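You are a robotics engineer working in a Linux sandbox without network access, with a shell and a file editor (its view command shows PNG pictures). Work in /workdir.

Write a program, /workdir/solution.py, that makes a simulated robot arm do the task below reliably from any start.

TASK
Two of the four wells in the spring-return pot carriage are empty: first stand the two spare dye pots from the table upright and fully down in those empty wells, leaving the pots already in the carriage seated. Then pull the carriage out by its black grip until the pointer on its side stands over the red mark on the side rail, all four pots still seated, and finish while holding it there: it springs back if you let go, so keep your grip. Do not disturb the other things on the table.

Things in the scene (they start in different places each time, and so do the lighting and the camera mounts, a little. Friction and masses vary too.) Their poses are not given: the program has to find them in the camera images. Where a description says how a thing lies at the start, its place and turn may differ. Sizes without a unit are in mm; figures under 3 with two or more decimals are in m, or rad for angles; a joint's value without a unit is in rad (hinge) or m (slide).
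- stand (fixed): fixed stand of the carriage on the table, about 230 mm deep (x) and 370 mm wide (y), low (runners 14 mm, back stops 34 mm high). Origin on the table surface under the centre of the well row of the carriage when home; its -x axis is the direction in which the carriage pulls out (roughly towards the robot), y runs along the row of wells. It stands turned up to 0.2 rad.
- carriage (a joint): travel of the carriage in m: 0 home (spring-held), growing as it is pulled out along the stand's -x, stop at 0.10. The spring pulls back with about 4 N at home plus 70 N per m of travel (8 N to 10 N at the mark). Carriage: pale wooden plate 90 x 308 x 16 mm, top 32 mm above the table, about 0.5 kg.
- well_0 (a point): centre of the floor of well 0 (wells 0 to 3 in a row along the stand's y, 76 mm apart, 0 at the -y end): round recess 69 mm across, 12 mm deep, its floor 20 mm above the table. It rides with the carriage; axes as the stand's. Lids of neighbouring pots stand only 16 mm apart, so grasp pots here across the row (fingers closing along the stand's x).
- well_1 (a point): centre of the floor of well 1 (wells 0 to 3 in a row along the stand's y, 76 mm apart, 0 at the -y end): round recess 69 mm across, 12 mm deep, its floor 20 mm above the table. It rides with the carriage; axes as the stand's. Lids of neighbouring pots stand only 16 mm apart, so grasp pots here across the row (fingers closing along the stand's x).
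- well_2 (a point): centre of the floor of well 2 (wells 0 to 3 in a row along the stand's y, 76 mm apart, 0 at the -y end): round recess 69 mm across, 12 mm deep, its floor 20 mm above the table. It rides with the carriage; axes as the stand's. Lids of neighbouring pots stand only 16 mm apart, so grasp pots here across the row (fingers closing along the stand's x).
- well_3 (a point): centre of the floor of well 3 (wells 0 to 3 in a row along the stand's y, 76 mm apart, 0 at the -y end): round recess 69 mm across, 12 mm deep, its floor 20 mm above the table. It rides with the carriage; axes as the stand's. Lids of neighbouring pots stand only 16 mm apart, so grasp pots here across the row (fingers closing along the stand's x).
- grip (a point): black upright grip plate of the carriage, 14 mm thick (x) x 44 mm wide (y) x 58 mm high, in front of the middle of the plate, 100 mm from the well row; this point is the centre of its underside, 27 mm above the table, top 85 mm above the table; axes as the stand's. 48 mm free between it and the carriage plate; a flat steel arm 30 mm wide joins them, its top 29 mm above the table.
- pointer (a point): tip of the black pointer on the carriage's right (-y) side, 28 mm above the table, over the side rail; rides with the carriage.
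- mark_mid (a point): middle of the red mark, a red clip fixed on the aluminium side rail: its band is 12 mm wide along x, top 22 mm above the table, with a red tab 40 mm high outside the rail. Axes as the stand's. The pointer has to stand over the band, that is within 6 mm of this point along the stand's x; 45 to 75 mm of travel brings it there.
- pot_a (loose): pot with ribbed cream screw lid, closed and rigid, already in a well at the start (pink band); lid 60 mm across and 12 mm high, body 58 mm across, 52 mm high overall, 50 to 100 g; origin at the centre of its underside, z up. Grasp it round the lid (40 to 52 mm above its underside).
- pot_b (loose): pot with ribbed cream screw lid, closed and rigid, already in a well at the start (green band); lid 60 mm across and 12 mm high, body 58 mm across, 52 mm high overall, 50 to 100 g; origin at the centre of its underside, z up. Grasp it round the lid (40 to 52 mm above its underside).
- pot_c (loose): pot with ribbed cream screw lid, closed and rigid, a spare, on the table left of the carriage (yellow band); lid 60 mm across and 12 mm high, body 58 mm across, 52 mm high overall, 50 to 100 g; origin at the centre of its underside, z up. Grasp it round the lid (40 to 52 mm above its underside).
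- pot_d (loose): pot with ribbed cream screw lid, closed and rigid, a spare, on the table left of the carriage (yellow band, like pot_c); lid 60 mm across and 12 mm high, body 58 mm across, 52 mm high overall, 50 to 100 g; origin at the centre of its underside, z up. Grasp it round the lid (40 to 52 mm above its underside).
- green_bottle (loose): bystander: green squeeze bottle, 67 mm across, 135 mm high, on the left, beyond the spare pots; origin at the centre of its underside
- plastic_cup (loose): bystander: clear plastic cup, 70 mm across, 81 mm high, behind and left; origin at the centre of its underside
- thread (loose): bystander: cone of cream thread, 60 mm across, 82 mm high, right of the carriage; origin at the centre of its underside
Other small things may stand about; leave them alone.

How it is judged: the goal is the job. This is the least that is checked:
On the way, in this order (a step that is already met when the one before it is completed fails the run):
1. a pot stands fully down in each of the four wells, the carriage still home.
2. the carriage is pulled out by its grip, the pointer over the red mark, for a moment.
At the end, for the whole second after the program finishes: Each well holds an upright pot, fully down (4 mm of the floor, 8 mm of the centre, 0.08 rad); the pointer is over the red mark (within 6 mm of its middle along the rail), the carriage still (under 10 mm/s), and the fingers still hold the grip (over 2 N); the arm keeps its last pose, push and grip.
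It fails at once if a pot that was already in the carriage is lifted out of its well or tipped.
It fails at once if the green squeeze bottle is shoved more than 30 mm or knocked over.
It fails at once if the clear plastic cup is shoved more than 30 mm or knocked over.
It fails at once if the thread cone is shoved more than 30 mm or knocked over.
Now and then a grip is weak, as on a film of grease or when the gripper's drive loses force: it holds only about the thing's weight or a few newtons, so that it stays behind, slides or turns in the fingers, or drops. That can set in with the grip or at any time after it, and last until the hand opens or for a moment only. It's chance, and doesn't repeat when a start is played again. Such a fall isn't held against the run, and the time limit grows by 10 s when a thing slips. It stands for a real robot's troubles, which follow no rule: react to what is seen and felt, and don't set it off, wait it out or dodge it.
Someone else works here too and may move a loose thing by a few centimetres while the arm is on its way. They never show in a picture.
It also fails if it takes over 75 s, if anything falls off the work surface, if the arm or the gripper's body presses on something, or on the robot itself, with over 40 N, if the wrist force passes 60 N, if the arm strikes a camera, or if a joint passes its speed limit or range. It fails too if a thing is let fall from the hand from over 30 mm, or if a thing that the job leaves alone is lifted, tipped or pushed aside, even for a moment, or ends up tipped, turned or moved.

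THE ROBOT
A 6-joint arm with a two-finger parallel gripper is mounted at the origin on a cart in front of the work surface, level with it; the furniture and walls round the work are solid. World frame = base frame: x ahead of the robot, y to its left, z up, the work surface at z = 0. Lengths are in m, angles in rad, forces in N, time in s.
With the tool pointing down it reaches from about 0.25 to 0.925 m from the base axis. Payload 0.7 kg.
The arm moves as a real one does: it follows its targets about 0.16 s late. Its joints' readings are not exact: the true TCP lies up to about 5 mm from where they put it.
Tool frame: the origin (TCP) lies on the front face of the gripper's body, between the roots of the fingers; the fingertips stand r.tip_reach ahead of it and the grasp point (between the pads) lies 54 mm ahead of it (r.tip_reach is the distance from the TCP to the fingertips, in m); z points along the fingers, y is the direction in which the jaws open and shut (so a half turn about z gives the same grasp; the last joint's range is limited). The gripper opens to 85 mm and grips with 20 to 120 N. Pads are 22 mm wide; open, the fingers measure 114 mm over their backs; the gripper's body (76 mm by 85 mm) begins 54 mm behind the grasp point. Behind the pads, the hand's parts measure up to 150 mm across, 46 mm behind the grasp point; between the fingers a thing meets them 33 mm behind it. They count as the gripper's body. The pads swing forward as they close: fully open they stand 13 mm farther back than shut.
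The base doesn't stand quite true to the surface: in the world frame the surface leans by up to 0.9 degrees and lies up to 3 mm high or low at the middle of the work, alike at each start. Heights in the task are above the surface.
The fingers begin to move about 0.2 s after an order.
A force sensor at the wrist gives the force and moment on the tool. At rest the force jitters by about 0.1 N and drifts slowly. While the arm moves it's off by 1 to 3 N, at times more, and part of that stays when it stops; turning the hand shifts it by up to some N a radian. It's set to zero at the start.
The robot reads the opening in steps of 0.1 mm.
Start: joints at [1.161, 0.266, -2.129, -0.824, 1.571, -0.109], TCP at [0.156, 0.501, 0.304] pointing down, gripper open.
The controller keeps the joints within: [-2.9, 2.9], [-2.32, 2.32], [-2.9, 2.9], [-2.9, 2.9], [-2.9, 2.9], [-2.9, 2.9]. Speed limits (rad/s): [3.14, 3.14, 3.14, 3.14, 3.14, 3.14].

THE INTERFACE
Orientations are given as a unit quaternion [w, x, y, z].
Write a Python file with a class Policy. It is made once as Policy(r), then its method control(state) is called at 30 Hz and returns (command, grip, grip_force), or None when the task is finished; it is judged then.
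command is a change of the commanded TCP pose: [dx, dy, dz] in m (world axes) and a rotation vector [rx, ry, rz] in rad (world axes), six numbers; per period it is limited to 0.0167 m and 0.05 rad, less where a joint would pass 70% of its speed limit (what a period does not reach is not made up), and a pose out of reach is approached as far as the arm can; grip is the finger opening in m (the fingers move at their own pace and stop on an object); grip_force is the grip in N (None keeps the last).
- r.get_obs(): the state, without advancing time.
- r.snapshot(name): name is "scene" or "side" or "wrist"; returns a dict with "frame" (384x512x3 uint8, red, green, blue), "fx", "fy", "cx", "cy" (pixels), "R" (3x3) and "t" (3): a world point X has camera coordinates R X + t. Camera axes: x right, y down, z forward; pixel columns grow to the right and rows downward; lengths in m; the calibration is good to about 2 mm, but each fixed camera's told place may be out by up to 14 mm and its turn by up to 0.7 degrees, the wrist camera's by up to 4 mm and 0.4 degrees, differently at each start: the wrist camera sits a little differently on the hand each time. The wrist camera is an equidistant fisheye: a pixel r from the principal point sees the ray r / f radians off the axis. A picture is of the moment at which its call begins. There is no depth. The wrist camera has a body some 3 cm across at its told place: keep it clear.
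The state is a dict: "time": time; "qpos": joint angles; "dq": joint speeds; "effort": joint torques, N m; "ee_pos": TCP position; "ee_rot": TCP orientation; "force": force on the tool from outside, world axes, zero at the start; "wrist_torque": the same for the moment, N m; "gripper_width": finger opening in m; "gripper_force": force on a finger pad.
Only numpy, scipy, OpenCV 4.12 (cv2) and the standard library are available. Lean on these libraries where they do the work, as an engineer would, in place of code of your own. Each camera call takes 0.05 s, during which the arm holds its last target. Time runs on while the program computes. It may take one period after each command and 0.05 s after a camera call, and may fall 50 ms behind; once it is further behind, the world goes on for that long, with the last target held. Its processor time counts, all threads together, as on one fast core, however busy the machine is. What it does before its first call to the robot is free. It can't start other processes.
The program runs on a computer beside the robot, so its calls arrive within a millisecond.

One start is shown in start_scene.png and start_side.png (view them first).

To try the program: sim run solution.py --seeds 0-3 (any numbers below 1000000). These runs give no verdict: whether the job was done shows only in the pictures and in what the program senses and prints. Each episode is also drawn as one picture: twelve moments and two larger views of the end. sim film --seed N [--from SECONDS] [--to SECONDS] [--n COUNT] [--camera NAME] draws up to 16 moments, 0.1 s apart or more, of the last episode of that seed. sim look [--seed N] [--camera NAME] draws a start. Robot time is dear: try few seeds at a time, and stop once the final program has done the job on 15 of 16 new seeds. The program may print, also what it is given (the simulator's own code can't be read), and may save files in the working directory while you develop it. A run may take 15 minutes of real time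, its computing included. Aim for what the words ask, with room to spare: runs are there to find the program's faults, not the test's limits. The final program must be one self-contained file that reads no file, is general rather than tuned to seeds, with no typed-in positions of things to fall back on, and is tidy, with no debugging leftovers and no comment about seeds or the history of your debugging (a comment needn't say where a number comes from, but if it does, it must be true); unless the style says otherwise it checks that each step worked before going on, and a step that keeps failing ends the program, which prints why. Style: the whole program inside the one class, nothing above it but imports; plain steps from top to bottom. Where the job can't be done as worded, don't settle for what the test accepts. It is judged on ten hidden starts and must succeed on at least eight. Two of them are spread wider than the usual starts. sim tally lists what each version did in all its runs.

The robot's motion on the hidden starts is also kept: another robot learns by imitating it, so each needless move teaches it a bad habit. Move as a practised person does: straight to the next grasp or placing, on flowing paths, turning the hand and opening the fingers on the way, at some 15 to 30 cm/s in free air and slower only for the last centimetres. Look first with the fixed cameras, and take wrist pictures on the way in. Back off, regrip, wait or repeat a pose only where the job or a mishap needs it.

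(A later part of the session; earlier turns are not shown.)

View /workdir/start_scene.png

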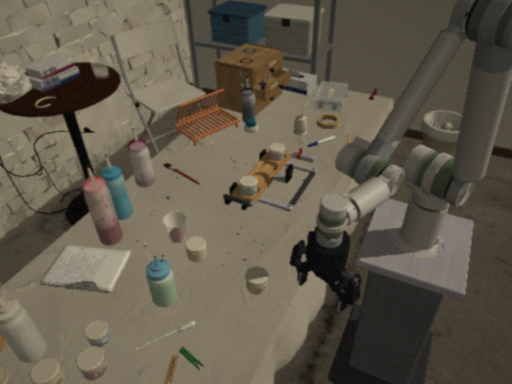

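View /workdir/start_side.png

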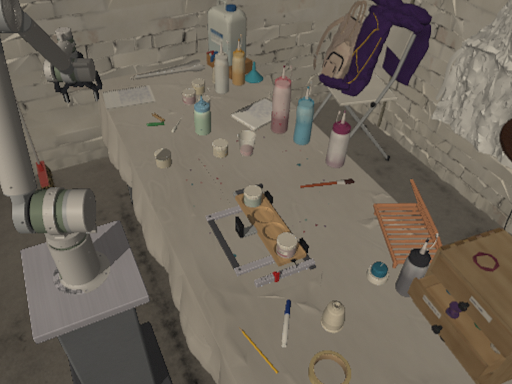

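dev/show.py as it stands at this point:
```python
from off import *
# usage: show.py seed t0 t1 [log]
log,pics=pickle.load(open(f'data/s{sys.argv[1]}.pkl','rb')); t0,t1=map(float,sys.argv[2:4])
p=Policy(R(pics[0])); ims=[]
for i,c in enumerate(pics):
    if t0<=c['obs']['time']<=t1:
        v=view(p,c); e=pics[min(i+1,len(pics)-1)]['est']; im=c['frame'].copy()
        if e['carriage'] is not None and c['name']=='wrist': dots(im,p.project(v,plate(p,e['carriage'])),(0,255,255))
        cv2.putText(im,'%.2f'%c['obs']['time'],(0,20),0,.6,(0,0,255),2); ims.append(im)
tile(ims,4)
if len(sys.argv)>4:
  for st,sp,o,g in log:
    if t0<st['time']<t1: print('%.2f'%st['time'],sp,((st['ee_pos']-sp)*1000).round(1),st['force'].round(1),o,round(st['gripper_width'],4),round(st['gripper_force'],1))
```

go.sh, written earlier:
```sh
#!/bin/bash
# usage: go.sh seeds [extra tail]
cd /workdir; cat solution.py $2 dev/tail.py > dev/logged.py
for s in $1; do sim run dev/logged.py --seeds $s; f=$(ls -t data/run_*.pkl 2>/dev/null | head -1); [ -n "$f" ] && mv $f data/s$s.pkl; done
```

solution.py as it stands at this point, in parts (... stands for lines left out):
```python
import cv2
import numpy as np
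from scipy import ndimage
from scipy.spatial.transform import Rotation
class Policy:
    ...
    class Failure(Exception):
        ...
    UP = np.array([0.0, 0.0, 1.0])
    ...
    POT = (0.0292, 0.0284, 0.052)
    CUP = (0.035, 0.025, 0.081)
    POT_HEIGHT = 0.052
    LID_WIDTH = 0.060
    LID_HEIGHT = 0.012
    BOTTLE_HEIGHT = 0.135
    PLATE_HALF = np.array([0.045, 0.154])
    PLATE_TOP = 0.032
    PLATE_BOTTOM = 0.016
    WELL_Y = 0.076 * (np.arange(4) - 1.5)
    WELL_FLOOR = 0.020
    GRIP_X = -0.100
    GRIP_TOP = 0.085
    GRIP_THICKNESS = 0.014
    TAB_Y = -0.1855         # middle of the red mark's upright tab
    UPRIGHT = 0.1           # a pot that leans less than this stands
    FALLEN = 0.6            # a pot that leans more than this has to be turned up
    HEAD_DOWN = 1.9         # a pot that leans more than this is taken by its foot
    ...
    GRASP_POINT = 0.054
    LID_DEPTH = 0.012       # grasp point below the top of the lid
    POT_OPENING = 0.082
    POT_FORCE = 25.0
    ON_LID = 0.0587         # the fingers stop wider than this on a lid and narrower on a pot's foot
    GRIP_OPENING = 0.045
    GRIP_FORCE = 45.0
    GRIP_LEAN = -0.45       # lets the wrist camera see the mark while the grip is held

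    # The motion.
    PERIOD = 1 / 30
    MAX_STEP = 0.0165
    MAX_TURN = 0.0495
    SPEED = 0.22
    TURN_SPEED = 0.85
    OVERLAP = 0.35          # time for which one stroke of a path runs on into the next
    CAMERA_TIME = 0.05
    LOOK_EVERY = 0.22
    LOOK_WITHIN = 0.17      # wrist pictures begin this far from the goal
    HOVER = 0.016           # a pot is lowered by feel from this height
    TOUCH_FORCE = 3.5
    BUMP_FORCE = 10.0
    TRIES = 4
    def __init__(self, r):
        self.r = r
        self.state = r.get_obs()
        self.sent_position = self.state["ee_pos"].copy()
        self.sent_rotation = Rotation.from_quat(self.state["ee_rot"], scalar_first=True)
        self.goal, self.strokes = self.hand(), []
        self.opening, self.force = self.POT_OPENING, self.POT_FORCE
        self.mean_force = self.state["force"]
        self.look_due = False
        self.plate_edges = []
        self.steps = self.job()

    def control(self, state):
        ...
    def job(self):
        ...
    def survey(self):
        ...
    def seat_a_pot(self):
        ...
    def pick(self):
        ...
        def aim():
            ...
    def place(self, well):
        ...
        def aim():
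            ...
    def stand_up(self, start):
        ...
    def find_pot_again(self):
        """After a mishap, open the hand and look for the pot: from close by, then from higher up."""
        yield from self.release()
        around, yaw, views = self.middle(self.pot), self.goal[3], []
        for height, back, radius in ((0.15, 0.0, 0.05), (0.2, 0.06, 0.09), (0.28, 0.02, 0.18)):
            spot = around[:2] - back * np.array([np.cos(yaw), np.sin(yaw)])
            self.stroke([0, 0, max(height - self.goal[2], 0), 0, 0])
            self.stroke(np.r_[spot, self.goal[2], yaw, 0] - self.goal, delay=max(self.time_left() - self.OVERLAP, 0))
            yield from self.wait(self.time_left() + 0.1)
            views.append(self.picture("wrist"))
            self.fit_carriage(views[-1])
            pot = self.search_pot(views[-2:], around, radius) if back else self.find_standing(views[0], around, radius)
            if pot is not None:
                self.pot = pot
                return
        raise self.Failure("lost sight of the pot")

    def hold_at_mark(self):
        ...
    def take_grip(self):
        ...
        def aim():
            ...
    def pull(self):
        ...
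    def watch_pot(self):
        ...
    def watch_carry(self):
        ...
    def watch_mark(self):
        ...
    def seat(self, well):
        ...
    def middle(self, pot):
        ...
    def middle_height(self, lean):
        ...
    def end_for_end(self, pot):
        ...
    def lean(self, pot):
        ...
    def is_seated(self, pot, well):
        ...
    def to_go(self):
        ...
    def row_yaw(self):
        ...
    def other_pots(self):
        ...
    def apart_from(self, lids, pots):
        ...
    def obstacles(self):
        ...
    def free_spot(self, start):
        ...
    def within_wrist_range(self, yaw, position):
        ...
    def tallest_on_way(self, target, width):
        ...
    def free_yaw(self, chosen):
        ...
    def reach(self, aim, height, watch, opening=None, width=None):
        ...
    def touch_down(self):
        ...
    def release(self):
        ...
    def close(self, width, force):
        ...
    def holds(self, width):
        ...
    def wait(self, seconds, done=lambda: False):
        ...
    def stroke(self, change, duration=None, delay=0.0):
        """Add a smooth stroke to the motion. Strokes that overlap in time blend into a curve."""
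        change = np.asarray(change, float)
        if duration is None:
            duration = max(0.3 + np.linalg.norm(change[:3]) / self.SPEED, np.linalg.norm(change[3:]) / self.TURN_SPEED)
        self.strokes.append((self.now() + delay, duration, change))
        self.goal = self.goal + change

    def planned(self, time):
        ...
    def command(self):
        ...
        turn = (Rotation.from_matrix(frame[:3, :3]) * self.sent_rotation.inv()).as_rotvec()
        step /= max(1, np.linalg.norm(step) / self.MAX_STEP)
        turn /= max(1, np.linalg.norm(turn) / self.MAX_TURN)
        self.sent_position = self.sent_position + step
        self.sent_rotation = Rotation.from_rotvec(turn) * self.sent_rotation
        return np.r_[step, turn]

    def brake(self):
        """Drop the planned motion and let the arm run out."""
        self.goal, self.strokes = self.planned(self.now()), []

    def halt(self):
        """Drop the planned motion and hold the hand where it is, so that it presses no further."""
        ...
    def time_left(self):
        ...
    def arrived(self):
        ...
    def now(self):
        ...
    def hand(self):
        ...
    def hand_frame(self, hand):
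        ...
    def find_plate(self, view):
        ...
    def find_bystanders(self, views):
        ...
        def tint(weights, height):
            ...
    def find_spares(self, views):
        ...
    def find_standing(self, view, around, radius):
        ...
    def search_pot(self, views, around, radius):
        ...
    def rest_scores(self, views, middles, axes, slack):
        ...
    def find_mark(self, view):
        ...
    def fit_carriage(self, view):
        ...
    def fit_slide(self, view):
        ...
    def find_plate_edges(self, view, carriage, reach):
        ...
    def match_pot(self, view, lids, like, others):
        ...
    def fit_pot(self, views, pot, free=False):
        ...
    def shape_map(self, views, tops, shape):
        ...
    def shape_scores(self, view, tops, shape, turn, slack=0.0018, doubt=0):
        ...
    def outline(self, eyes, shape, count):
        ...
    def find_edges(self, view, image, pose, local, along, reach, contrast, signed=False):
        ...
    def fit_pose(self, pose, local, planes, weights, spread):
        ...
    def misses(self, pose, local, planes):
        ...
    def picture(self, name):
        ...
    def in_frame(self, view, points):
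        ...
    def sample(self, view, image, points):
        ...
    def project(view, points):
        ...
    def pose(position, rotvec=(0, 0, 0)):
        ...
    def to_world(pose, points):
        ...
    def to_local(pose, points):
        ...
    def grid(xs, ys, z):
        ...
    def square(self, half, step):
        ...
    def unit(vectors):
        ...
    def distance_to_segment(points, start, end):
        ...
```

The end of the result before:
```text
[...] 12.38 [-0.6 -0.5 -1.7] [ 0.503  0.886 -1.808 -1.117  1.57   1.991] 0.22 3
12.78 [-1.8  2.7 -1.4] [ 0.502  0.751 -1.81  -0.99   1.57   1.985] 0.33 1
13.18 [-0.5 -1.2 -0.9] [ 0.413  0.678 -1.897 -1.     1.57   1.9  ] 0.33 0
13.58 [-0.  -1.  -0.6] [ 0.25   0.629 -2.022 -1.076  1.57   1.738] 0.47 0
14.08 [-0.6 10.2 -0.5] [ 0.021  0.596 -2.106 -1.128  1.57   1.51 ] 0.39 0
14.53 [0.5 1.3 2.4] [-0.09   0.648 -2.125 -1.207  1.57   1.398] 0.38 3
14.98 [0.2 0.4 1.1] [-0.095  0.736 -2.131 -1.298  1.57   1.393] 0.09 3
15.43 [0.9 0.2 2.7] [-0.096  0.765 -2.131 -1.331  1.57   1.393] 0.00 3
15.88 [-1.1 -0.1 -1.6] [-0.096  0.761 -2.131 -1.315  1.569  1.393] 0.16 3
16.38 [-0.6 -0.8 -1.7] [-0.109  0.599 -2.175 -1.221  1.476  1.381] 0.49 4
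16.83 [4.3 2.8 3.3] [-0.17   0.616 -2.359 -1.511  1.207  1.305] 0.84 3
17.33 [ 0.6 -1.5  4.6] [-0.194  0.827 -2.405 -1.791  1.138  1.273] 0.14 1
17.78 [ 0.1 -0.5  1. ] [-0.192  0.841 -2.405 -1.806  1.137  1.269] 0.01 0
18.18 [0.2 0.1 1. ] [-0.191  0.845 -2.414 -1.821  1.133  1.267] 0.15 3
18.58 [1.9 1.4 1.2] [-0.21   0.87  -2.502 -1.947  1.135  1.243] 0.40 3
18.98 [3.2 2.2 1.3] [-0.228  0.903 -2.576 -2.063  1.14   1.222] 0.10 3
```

```bash
cd /workdir && python3 - <<'EOF'
s=open('solution.py').read()
def rep(a,b):
    global s
    assert s.count(a)==1,(s.count(a),a)
    s=s.replace(a,b)
rep('''        self.sent_position = self.state["ee_pos"].copy()
        self.sent_rotation = Rotation.from_quat(self.state["ee_rot"], scalar_first=True)
''','''        self.take_bearings()
''')
rep('''            yield from self.wait(self.time_left() + 0.1)
            views.append''','''            yield from self.wait(self.time_left() + 1.0, self.arrived)
            self.take_bearings()
            views.append''')
rep('''    def brake(self):''','''    def take_bearings(self):
        """Count the steps from where the arm rests now: the controller may have cut some short."""
        self.sent_position = self.state["ee_pos"].copy()
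        self.sent_rotation = Rotation.from_quat(self.state["ee_rot"], scalar_first=True)

    def brake(self):''')
rep('''np.linalg.norm(change[3:]) / self.TURN_SPEED)''','''np.linalg.norm(change[3:] / self.TURN_SPEED))''')
rep('''    TURN_SPEED = 0.85
''','''    TURN_SPEED = (0.85, 0.55)       # yaw, pitch
''')
open('solution.py','w').write(s)
EOF
sed 's/DROPS/[0.2]/' dev/drop.py > dev/d1.py; dev/go.sh 3 dev/d1.py 2>&1 | grep -v '^    nb\|^    mark' | tail -120;  sed 's/DROPS/[0.12]/' dev/drop.py > dev/d1.py; dev/go.sh 6 dev/d1.py 2>&1 | grep -v '^    nb\|^    mark' | tail -120
```

```text
seed 3: ran (12.38 s, 2.68 s of it while the program computed)
  peaks (forces smoothed over 0.04 s; joint_speed as a share of its limit): {'wrist_N': 4.14, 'joint_speed': 0.32}; upsets: ['pot_c was moved 25 mm at 2.2 s']
  printed:
    pot 2.42 [0.5084 0.2765 0.045 ] 0.78
    pot 2.73 [0.508  0.2772 0.0449] 0.62
    pot 3.05 [0.5066 0.2796 0.0444] 0.84
    pot 3.37 [0.5086 0.2771 0.0517] 0.97
    pot 3.68 [0.5088 0.2773 0.0509] 0.95
    DROP 5.5833 [-0.0104  0.1911  0.1313]
    lost 5.85
    standing 6.7 [ 0.5282 -0.0039  0.0714] 0.57
    search 8.78 0.47 [np.float64(0.54), np.float64(0.37), np.float64(0.07)] [ 0.5966 -0.0008  0.0056] [-0.9915 -0.0307 -0.1262]
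    search 10.98 0.42 [np.float64(0.5), np.float64(0.35), np.float64(0.11)] [ 0.5964 -0.0251  0.0116] [-0.9919 -0.0322 -0.1233]
    Stopped: lost sight of the pot
seed 3 drawn, picture: /workdir/pics/film_22_3.png
1 run
seed 6: ran (53.63 s, 2.67 s of it while the program computed)
  peaks (forces smoothed over 0.04 s; joint_speed as a share of its limit): {'wrist_N': 51.11, 'joint_speed': 0.59}
  printed:
    pot 2.41 [0.4777 0.3207 0.0495] 0.91
    pot 2.73 [0.4772 0.3221 0.0527] 0.89
    pot 3.04 [0.4772 0.3218 0.0527] 0.97
    pot 3.36 [0.4771 0.3221 0.0521] 0.82
    pot 3.67 [0.4772 0.3221 0.0519] 0.83
    DROP 5.9083 [-0.0738  0.1183  0.1445]
    carry 6.09 [  0.4   1.2 -10.4] 0.85 27 [0.5717 0.0123 0.0002] -1.622
    lost 6.16
    standing 7.01 [0.5732 0.1129 0.0589] 0.61
    search 9.14 0.56 [np.float64(0.71), np.float64(0.59), np.float64(0.4)] [0.5044 0.0057 0.055 ] [-0.9987  0.049  -0.0166]
    pot 9.82 [0.4793 0.0066 0.0534] 0.75
    pot 10.14 [0.4808 0.0065 0.0522] 0.6
    pot 10.46 [0.4833 0.0076 0.0513] 0.5
    pot 10.78 [0.4834 0.0083 0.0548] 0.6
    pot 11.09 [0.4804 0.0082 0.0588] 0.43
    standing 13.97 [0.5169 0.0187 0.0598] 0.39
    search 16.08 0.49 [np.float64(0.56), np.float64(0.58), np.float64(0.39)] [0.5092 0.0149 0.0571] [ 0.9864 -0.06    0.1529]
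    pot 18.17 [0.5467 0.0112 0.0661] 0.54
    pot 18.48 [0.5303 0.0117 0.0608] 0.58
    pot 18.8 [0.5281 0.0122 0.0607] 0.75
    pot 19.12 [0.5296 0.0119 0.0629] 0.75
    pot 19.43 [0.531  0.0119 0.065 ] 0.72
    pot 22.68 [0.4828 0.0204 0.0578] 0.56
    pot 23.0 [0.4815 0.0196 0.0568] 0.28
    pot 23.32 [0.4835 0.0164 0.0511] 0.37
    pot 23.63 [0.4779 0.0131 0.0655] 0.44
    pot 23.95 [0.4801 0.0142 0.0599] 0.39
    standing 34.67 [0.4491 0.3271 0.0541] 0.84
    pot 36.55 [0.4481 0.3252 0.0515] 0.83
    pot 36.87 [0.4479 0.3253 0.0518] 0.76
    pot 37.18 [0.4479 0.3253 0.052 ] 0.83
    pot 37.5 [0.4477 0.3254 0.052 ] 0.82
    pot 37.82 [0.4478 0.3255 0.0517] 0.78
    carry 40.27 [  2.3   1.3 -10.1] 0.8 27 [0.572  0.0131 0.0004] -1.619
    carry 40.58 [  3.    1.3 -10.9] 0.79 27 [0.5717 0.014  0.0008] -1.622
    carry 40.9 [  3.4   1.  -11.4] 0.78 27 [0.5718 0.0143 0.0009] -1.622
    carry 41.22 [  2.7   1.4 -10.6] 0.77 27 [0.572  0.0146 0.001 ] -1.622
    carry 42.07 [  2.4   1.3 -10.5] 0.92 28 [0.572  0.0147 0.0004] -1.621
    down [0.0425 1.4452 1.2119]
    seated [0.8818 1.1876 1.248 ] 0.9136516864483173
    pot 44.07 [0.6229 0.3486 0.0517] 0.18
    pot 44.38 [0.5997 0.348  0.0492] 0.76
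    pot 44.7 [0.5998 0.3463 0.0506] 0.96
    pot 45.02 [0.6002 0.3456 0.0519] 0.84
    pot 45.33 [0.6004 0.346  0.0511] 0.85
    carry 46.62 [  1.6   1.2 -11.3] 0.91 27 [0.572  0.0147 0.0004] -1.621
    carry 46.93 [  1.5   1.3 -11. ] 0.87 27 [0.5721 0.0126 0.0008] -1.623
    carry 47.25 [  2.3   1.1 -11.9] 0.62 27 [0.572  0.012  0.0006] -1.622
    carry 48.27 [  1.7   1.3 -11.5] 0.91 28 [0.5722 0.0121 0.0008] -1.622
    down [-0.0904  1.8945  0.4074]
    seated [0.8794 2.1241 0.2368] 0.904854994553786
    to go 0.00012499999999986575 [8.8423 5.9235 1.5773] 48.08905005455017
seed 6 drawn, picture: /workdir/pics/film_23_6.png
1 run
```

```bash
cd /workdir && cp data/s3.pkl data/sdrop3b.pkl; cp data/s6.pkl data/sdrop6b.pkl; python3 dev/show.py 3 6 13; cp pics/o.png pics/o1.png; python3 dev/show.py 6 6.5 24; python3 - <<'EOF'
import pickle,numpy as np
np.set_printoptions(precision=4,suppress=True,linewidth=200)
log,pics=pickle.load(open('data/s6.pkl','rb'))
o0=None
for st,sp,o,g in log:
    if np.linalg.norm(st['force'])>14 or o!=o0: print('%.2f'%st['time'],st['force'].round(1),o,st['gripper_width'],g)
    o0=o
EOF
```

View /workdir/pics/o1.png

View /workdir/pics/o.png

```text
0.00 [0. 0. 0.] 0.082 0.085371 [ 0.4985  0.333   0.127  -1.1308  0.    ]
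3.91 [-0.3 -1.8 -0.8] 0.0 0.081939 [ 0.4772  0.3221  0.0399 -1.1308  0.    ]
6.16 [-0.8 -2.  -0.4] 0.082 0.065208 [ 0.5385  0.0718  0.15   -1.4828  0.    ]
11.19 [-1.1 -1.7 -1.1] 0.0 0.081939 [ 0.4954  0.0077  0.063  -2.8454  0.35  ]
11.46 [-14.7   8.1  12.5] 0.0 0.074217 [ 0.4954  0.0077  0.063  -2.8454  0.35  ]
11.49 [-36.2  23.6  27.3] 0.0 0.06964100000000001 [ 0.4954  0.0077  0.063  -2.8454  0.35  ]
11.53 [-33.4  26.3  29.3] 0.0 0.067353 [ 0.4954  0.0077  0.063  -2.8454  0.35  ]
11.56 [-32.6  27.3  28.6] 0.0 0.066638 [ 0.4954  0.0077  0.063  -2.8454  0.35  ]
11.59 [-33.1  26.4  28.7] 0.0 0.06635200000000001 [ 0.4954  0.0077  0.063  -2.8454  0.35  ]
11.62 [-33.4  26.   28.6] 0.0 0.066209 [ 0.4954  0.0077  0.063  -2.8454  0.35  ]
11.66 [-33.4  25.7  28.6] 0.0 0.066209 [ 0.4954  0.0077  0.063  -2.8454  0.35  ]
11.69 [-33.5  25.5  28.8] 0.0 0.066209 [ 0.4954  0.0077  0.063  -2.8454  0.35  ]
11.72 [-33.5  25.7  28.6] 0.0 0.066209 [ 0.4954  0.0077  0.063  -2.8454  0.35  ]
11.76 [-33.7  26.1  28.5] 0.0 0.066209 [ 0.4954  0.0077  0.063  -2.8454  0.35  ]
11.79 [-33.8  25.8  28.5] 0.0 0.066209 [ 0.4954  0.0077  0.063  -2.8454  0.35  ]
11.82 [-33.6  25.9  28.5] 0.0 0.066209 [ 0.4954  0.0077  0.063  -2.8454  0.35  ]
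11.86 [-33.7  25.7  28.7] 0.0 0.066209 [ 0.4954  0.0077  0.063  -2.8454  0.35  ]
11.89 [-33.6  26.   28.3] 0.0 0.066209 [ 0.4954  0.0077  0.063  -2.8454  0.35  ]
11.93 [-33.6  25.6  28.6] 0.0 0.066209 [ 0.4954  0.0077  0.063  -2.8454  0.35  ]
11.96 [-33.6  25.7  28.3] 0.0 0.066209 [ 0.4954  0.0077  0.063  -2.8454  0.35  ]
11.99 [-33.7  25.7  28.5] 0.0 0.066209 [ 0.4954  0.0077  0.063  -2.8454  0.35  ]
12.03 [-33.7  25.8  28.5] 0.0 0.066209 [ 0.4954  0.0077  0.063  -2.8454  0.35  ]
12.06 [-33.7  25.9  28.5] 0.0 0.066209 [ 0.4954  0.0077  0.063  -2.8454  0.35  ]
12.09 [-33.7  25.8  28.4] 0.0 0.066209 [ 0.4954  0.0077  0.063  -2.8454  0.35  ]
12.12 [-33.7  25.9  28.6] 0.0 0.066209 [ 0.4954  0.0077  0.063  -2.8454  0.35  ]
12.16 [-33.7  25.8  28.4] 0.0 0.066209 [ 0.4954  0.0077  0.063  -2.8454  0.35  ]
12.19 [-33.6  25.9  28.5] 0.0 0.066209 [ 0.4954  0.0077  0.063  -2.8454  0.35  ]
12.22 [-33.6  25.9  28.6] 0.0 0.066209 [ 0.4954  0.0077  0.063  -2.8454  0.35  ]
12.26 [-33.6  25.8  28.5] 0.0 0.066209 [ 0.4954  0.0077  0.063  -2.8454  0.35  ]
12.29 [-33.8  25.7  28.6] 0.0 0.066209 [ 0.4954  0.0077  0.063  -2.8454  0.35  ]
12.32 [-33.6  25.8  28.4] 0.0 0.066209 [ 0.4954  0.0077  0.063  -2.8454  0.35  ]
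12.36 [-33.6  25.6  28.4] 0.0 0.066209 [ 0.4954  0.0077  0.063  -2.8454  0.35  ]
12.39 [-33.7  25.8  28.5] 0.0 0.066209 [ 0.4954  0.0077  0.063  -2.8454  0.35  ]
12.43 [-33.7  25.9  28.5] 0.0 0.066209 [ 0.4954  0.0077  0.063  -2.8454  0.35  ]
12.46 [-33.7  25.9  28.5] 0.082 0.066209 [ 0.5094  0.007   0.15   -2.8454  0.    ]
12.49 [-33.6  25.7  28.5] 0.082 0.066209 [ 0.5094  0.007   0.15   -2.8454  0.    ]
12.53 [-33.7  25.9  28.5] 0.082 0.066209 [ 0.5094  0.007   0.15   -2.8454  0.    ]
12.56 [-33.7  25.8  28.4] 0.082 0.066209 [ 0.5094  0.007   0.15   -2.8454  0.    ]
12.59 [-32.5  25.9  28.4] 0.082 0.066209 [ 0.5094  0.007   0.15   -2.8454  0.    ]
12.62 [-30.1  28.7  23. ] 0.082 0.06592300000000001 [ 0.5094  0.007   0.15   -2.8454  0.    ]
12.66 [-24.4  31.1  14.6] 0.082 0.065351 [ 0.5094  0.007   0.15   -2.8454  0.    ]
12.69 [  2.2  14.2 -14.5] 0.082 0.068926 [ 0.5094  0.007   0.15   -2.8454  0.    ]
19.67 [ 0.4 -1.  -0. ] 0.0 0.081939 [ 0.5191  0.0127  0.0711 -0.0607  0.35  ]
20.07 [ 0.4 -1.3  6.8] 0.082 0.056914 [ 0.5191  0.0127  0.0711 -0.0607  0.35  ]
24.15 [-1.5 -1.4 -0.7] 0.0 0.081939 [ 0.4947  0.0197  0.0675 -2.8286  0.35  ]
31.62 [-1.4 -1.   5.2] 0.082 0.063492 [ 0.4591  0.3334  0.0488  1.5251 -0.8734]
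38.02 [-0.5 -1.8 -0.2] 0.0 0.081939 [ 0.4478  0.3255  0.0397 -1.1192  0.    ]
42.02 [-3.9 -2.9  6.7] 0.082 0.059345 [ 0.5678 -0.0951  0.0636 -1.621   0.0005]
45.28 [-0.3 -2.4 -1. ] 0.0 0.081939 [ 0.6004  0.346   0.0391 -1.621   0.    ]
48.22 [-3.3 -2.6  9. ] 0.082 0.059345 [ 0.5793  0.1298  0.0613 -1.6209  0.0011]
48.30 [-4.8 -2.6 13.3] 0.082 0.059345 [ 0.5793  0.1298  0.0613 -1.6209  0.0011]
49.48 [-1.  -1.7  1.1] 0.045 0.081939 [ 0.4732  0.0181  0.0684 -1.622  -0.45  ]
50.27 [-0.5 -1.9  0.3] 0.0 0.045045 [ 0.4735  0.0193  0.0679 -1.6195 -0.45  ]
51.12 [ 5.9 14.2  5.2] 0.0 0.013442 [ 0.4143  0.0225  0.0678 -1.6195 -0.45  ]
51.15 [ 6.2 17.5  7. ] 0.0 0.013442 [ 0.4143  0.0226  0.0678 -1.6195 -0.45  ]
51.18 [ 6.5 18.9  8. ] 0.0 0.013442 [ 0.4143  0.0228  0.0678 -1.6195 -0.45  ]
51.22 [ 7.  19.   8.6] 0.0 0.013442 [ 0.4143  0.023   0.0678 -1.6195 -0.45  ]
51.25 [ 7.8 17.6 10. ] 0.0 0.013442 [ 0.4143  0.0231  0.0679 -1.6195 -0.45  ]
51.28 [ 7.1 16.4 11.6] 0.0 0.013442 [ 0.4143  0.0233  0.068  -1.6195 -0.45  ]
51.32 [ 7.  15.2 13.3] 0.0 0.013442 [ 0.4143  0.0234  0.068  -1.6195 -0.45  ]
51.35 [ 7.8 14.4 14.2] 0.0 0.013442 [ 0.4143  0.0235  0.0681 -1.6195 -0.45  ]
51.38 [ 7.8 13.5 15.2] 0.0 0.013442 [ 0.4143  0.0236  0.0682 -1.6195 -0.45  ]
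51.42 [ 7.5 13.4 15.2] 0.0 0.013442 [ 0.4143  0.0237  0.0683 -1.6195 -0.45  ]
51.45 [ 8.  13.  15.2] 0.0 0.013442 [ 0.4143  0.0238  0.0684 -1.6195 -0.45  ]
51.48 [ 8.3 12.4 14. ] 0.0 0.013442 [ 0.4143  0.0239  0.0685 -1.6195 -0.45  ]
51.52 [ 7.8 11.5 13.4] 0.0 0.013442 [ 0.4143  0.024   0.0686 -1.6195 -0.45  ]
51.55 [ 8.1 10.7 11.8] 0.0 0.013442 [ 0.4143  0.0241  0.0687 -1.6195 -0.45  ]
51.58 [ 8.6  9.8 11.4] 0.0 0.013442 [ 0.4143  0.0242  0.0687 -1.6195 -0.45  ]
51.62 [8.2 9.3 9.7] 0.0 0.013442 [ 0.4143  0.0243  0.0688 -1.6195 -0.45  ]
51.65 [8.2 8.5 8.7] 0.0 0.013442 [ 0.4143  0.0243  0.0688 -1.6195 -0.45  ]
```

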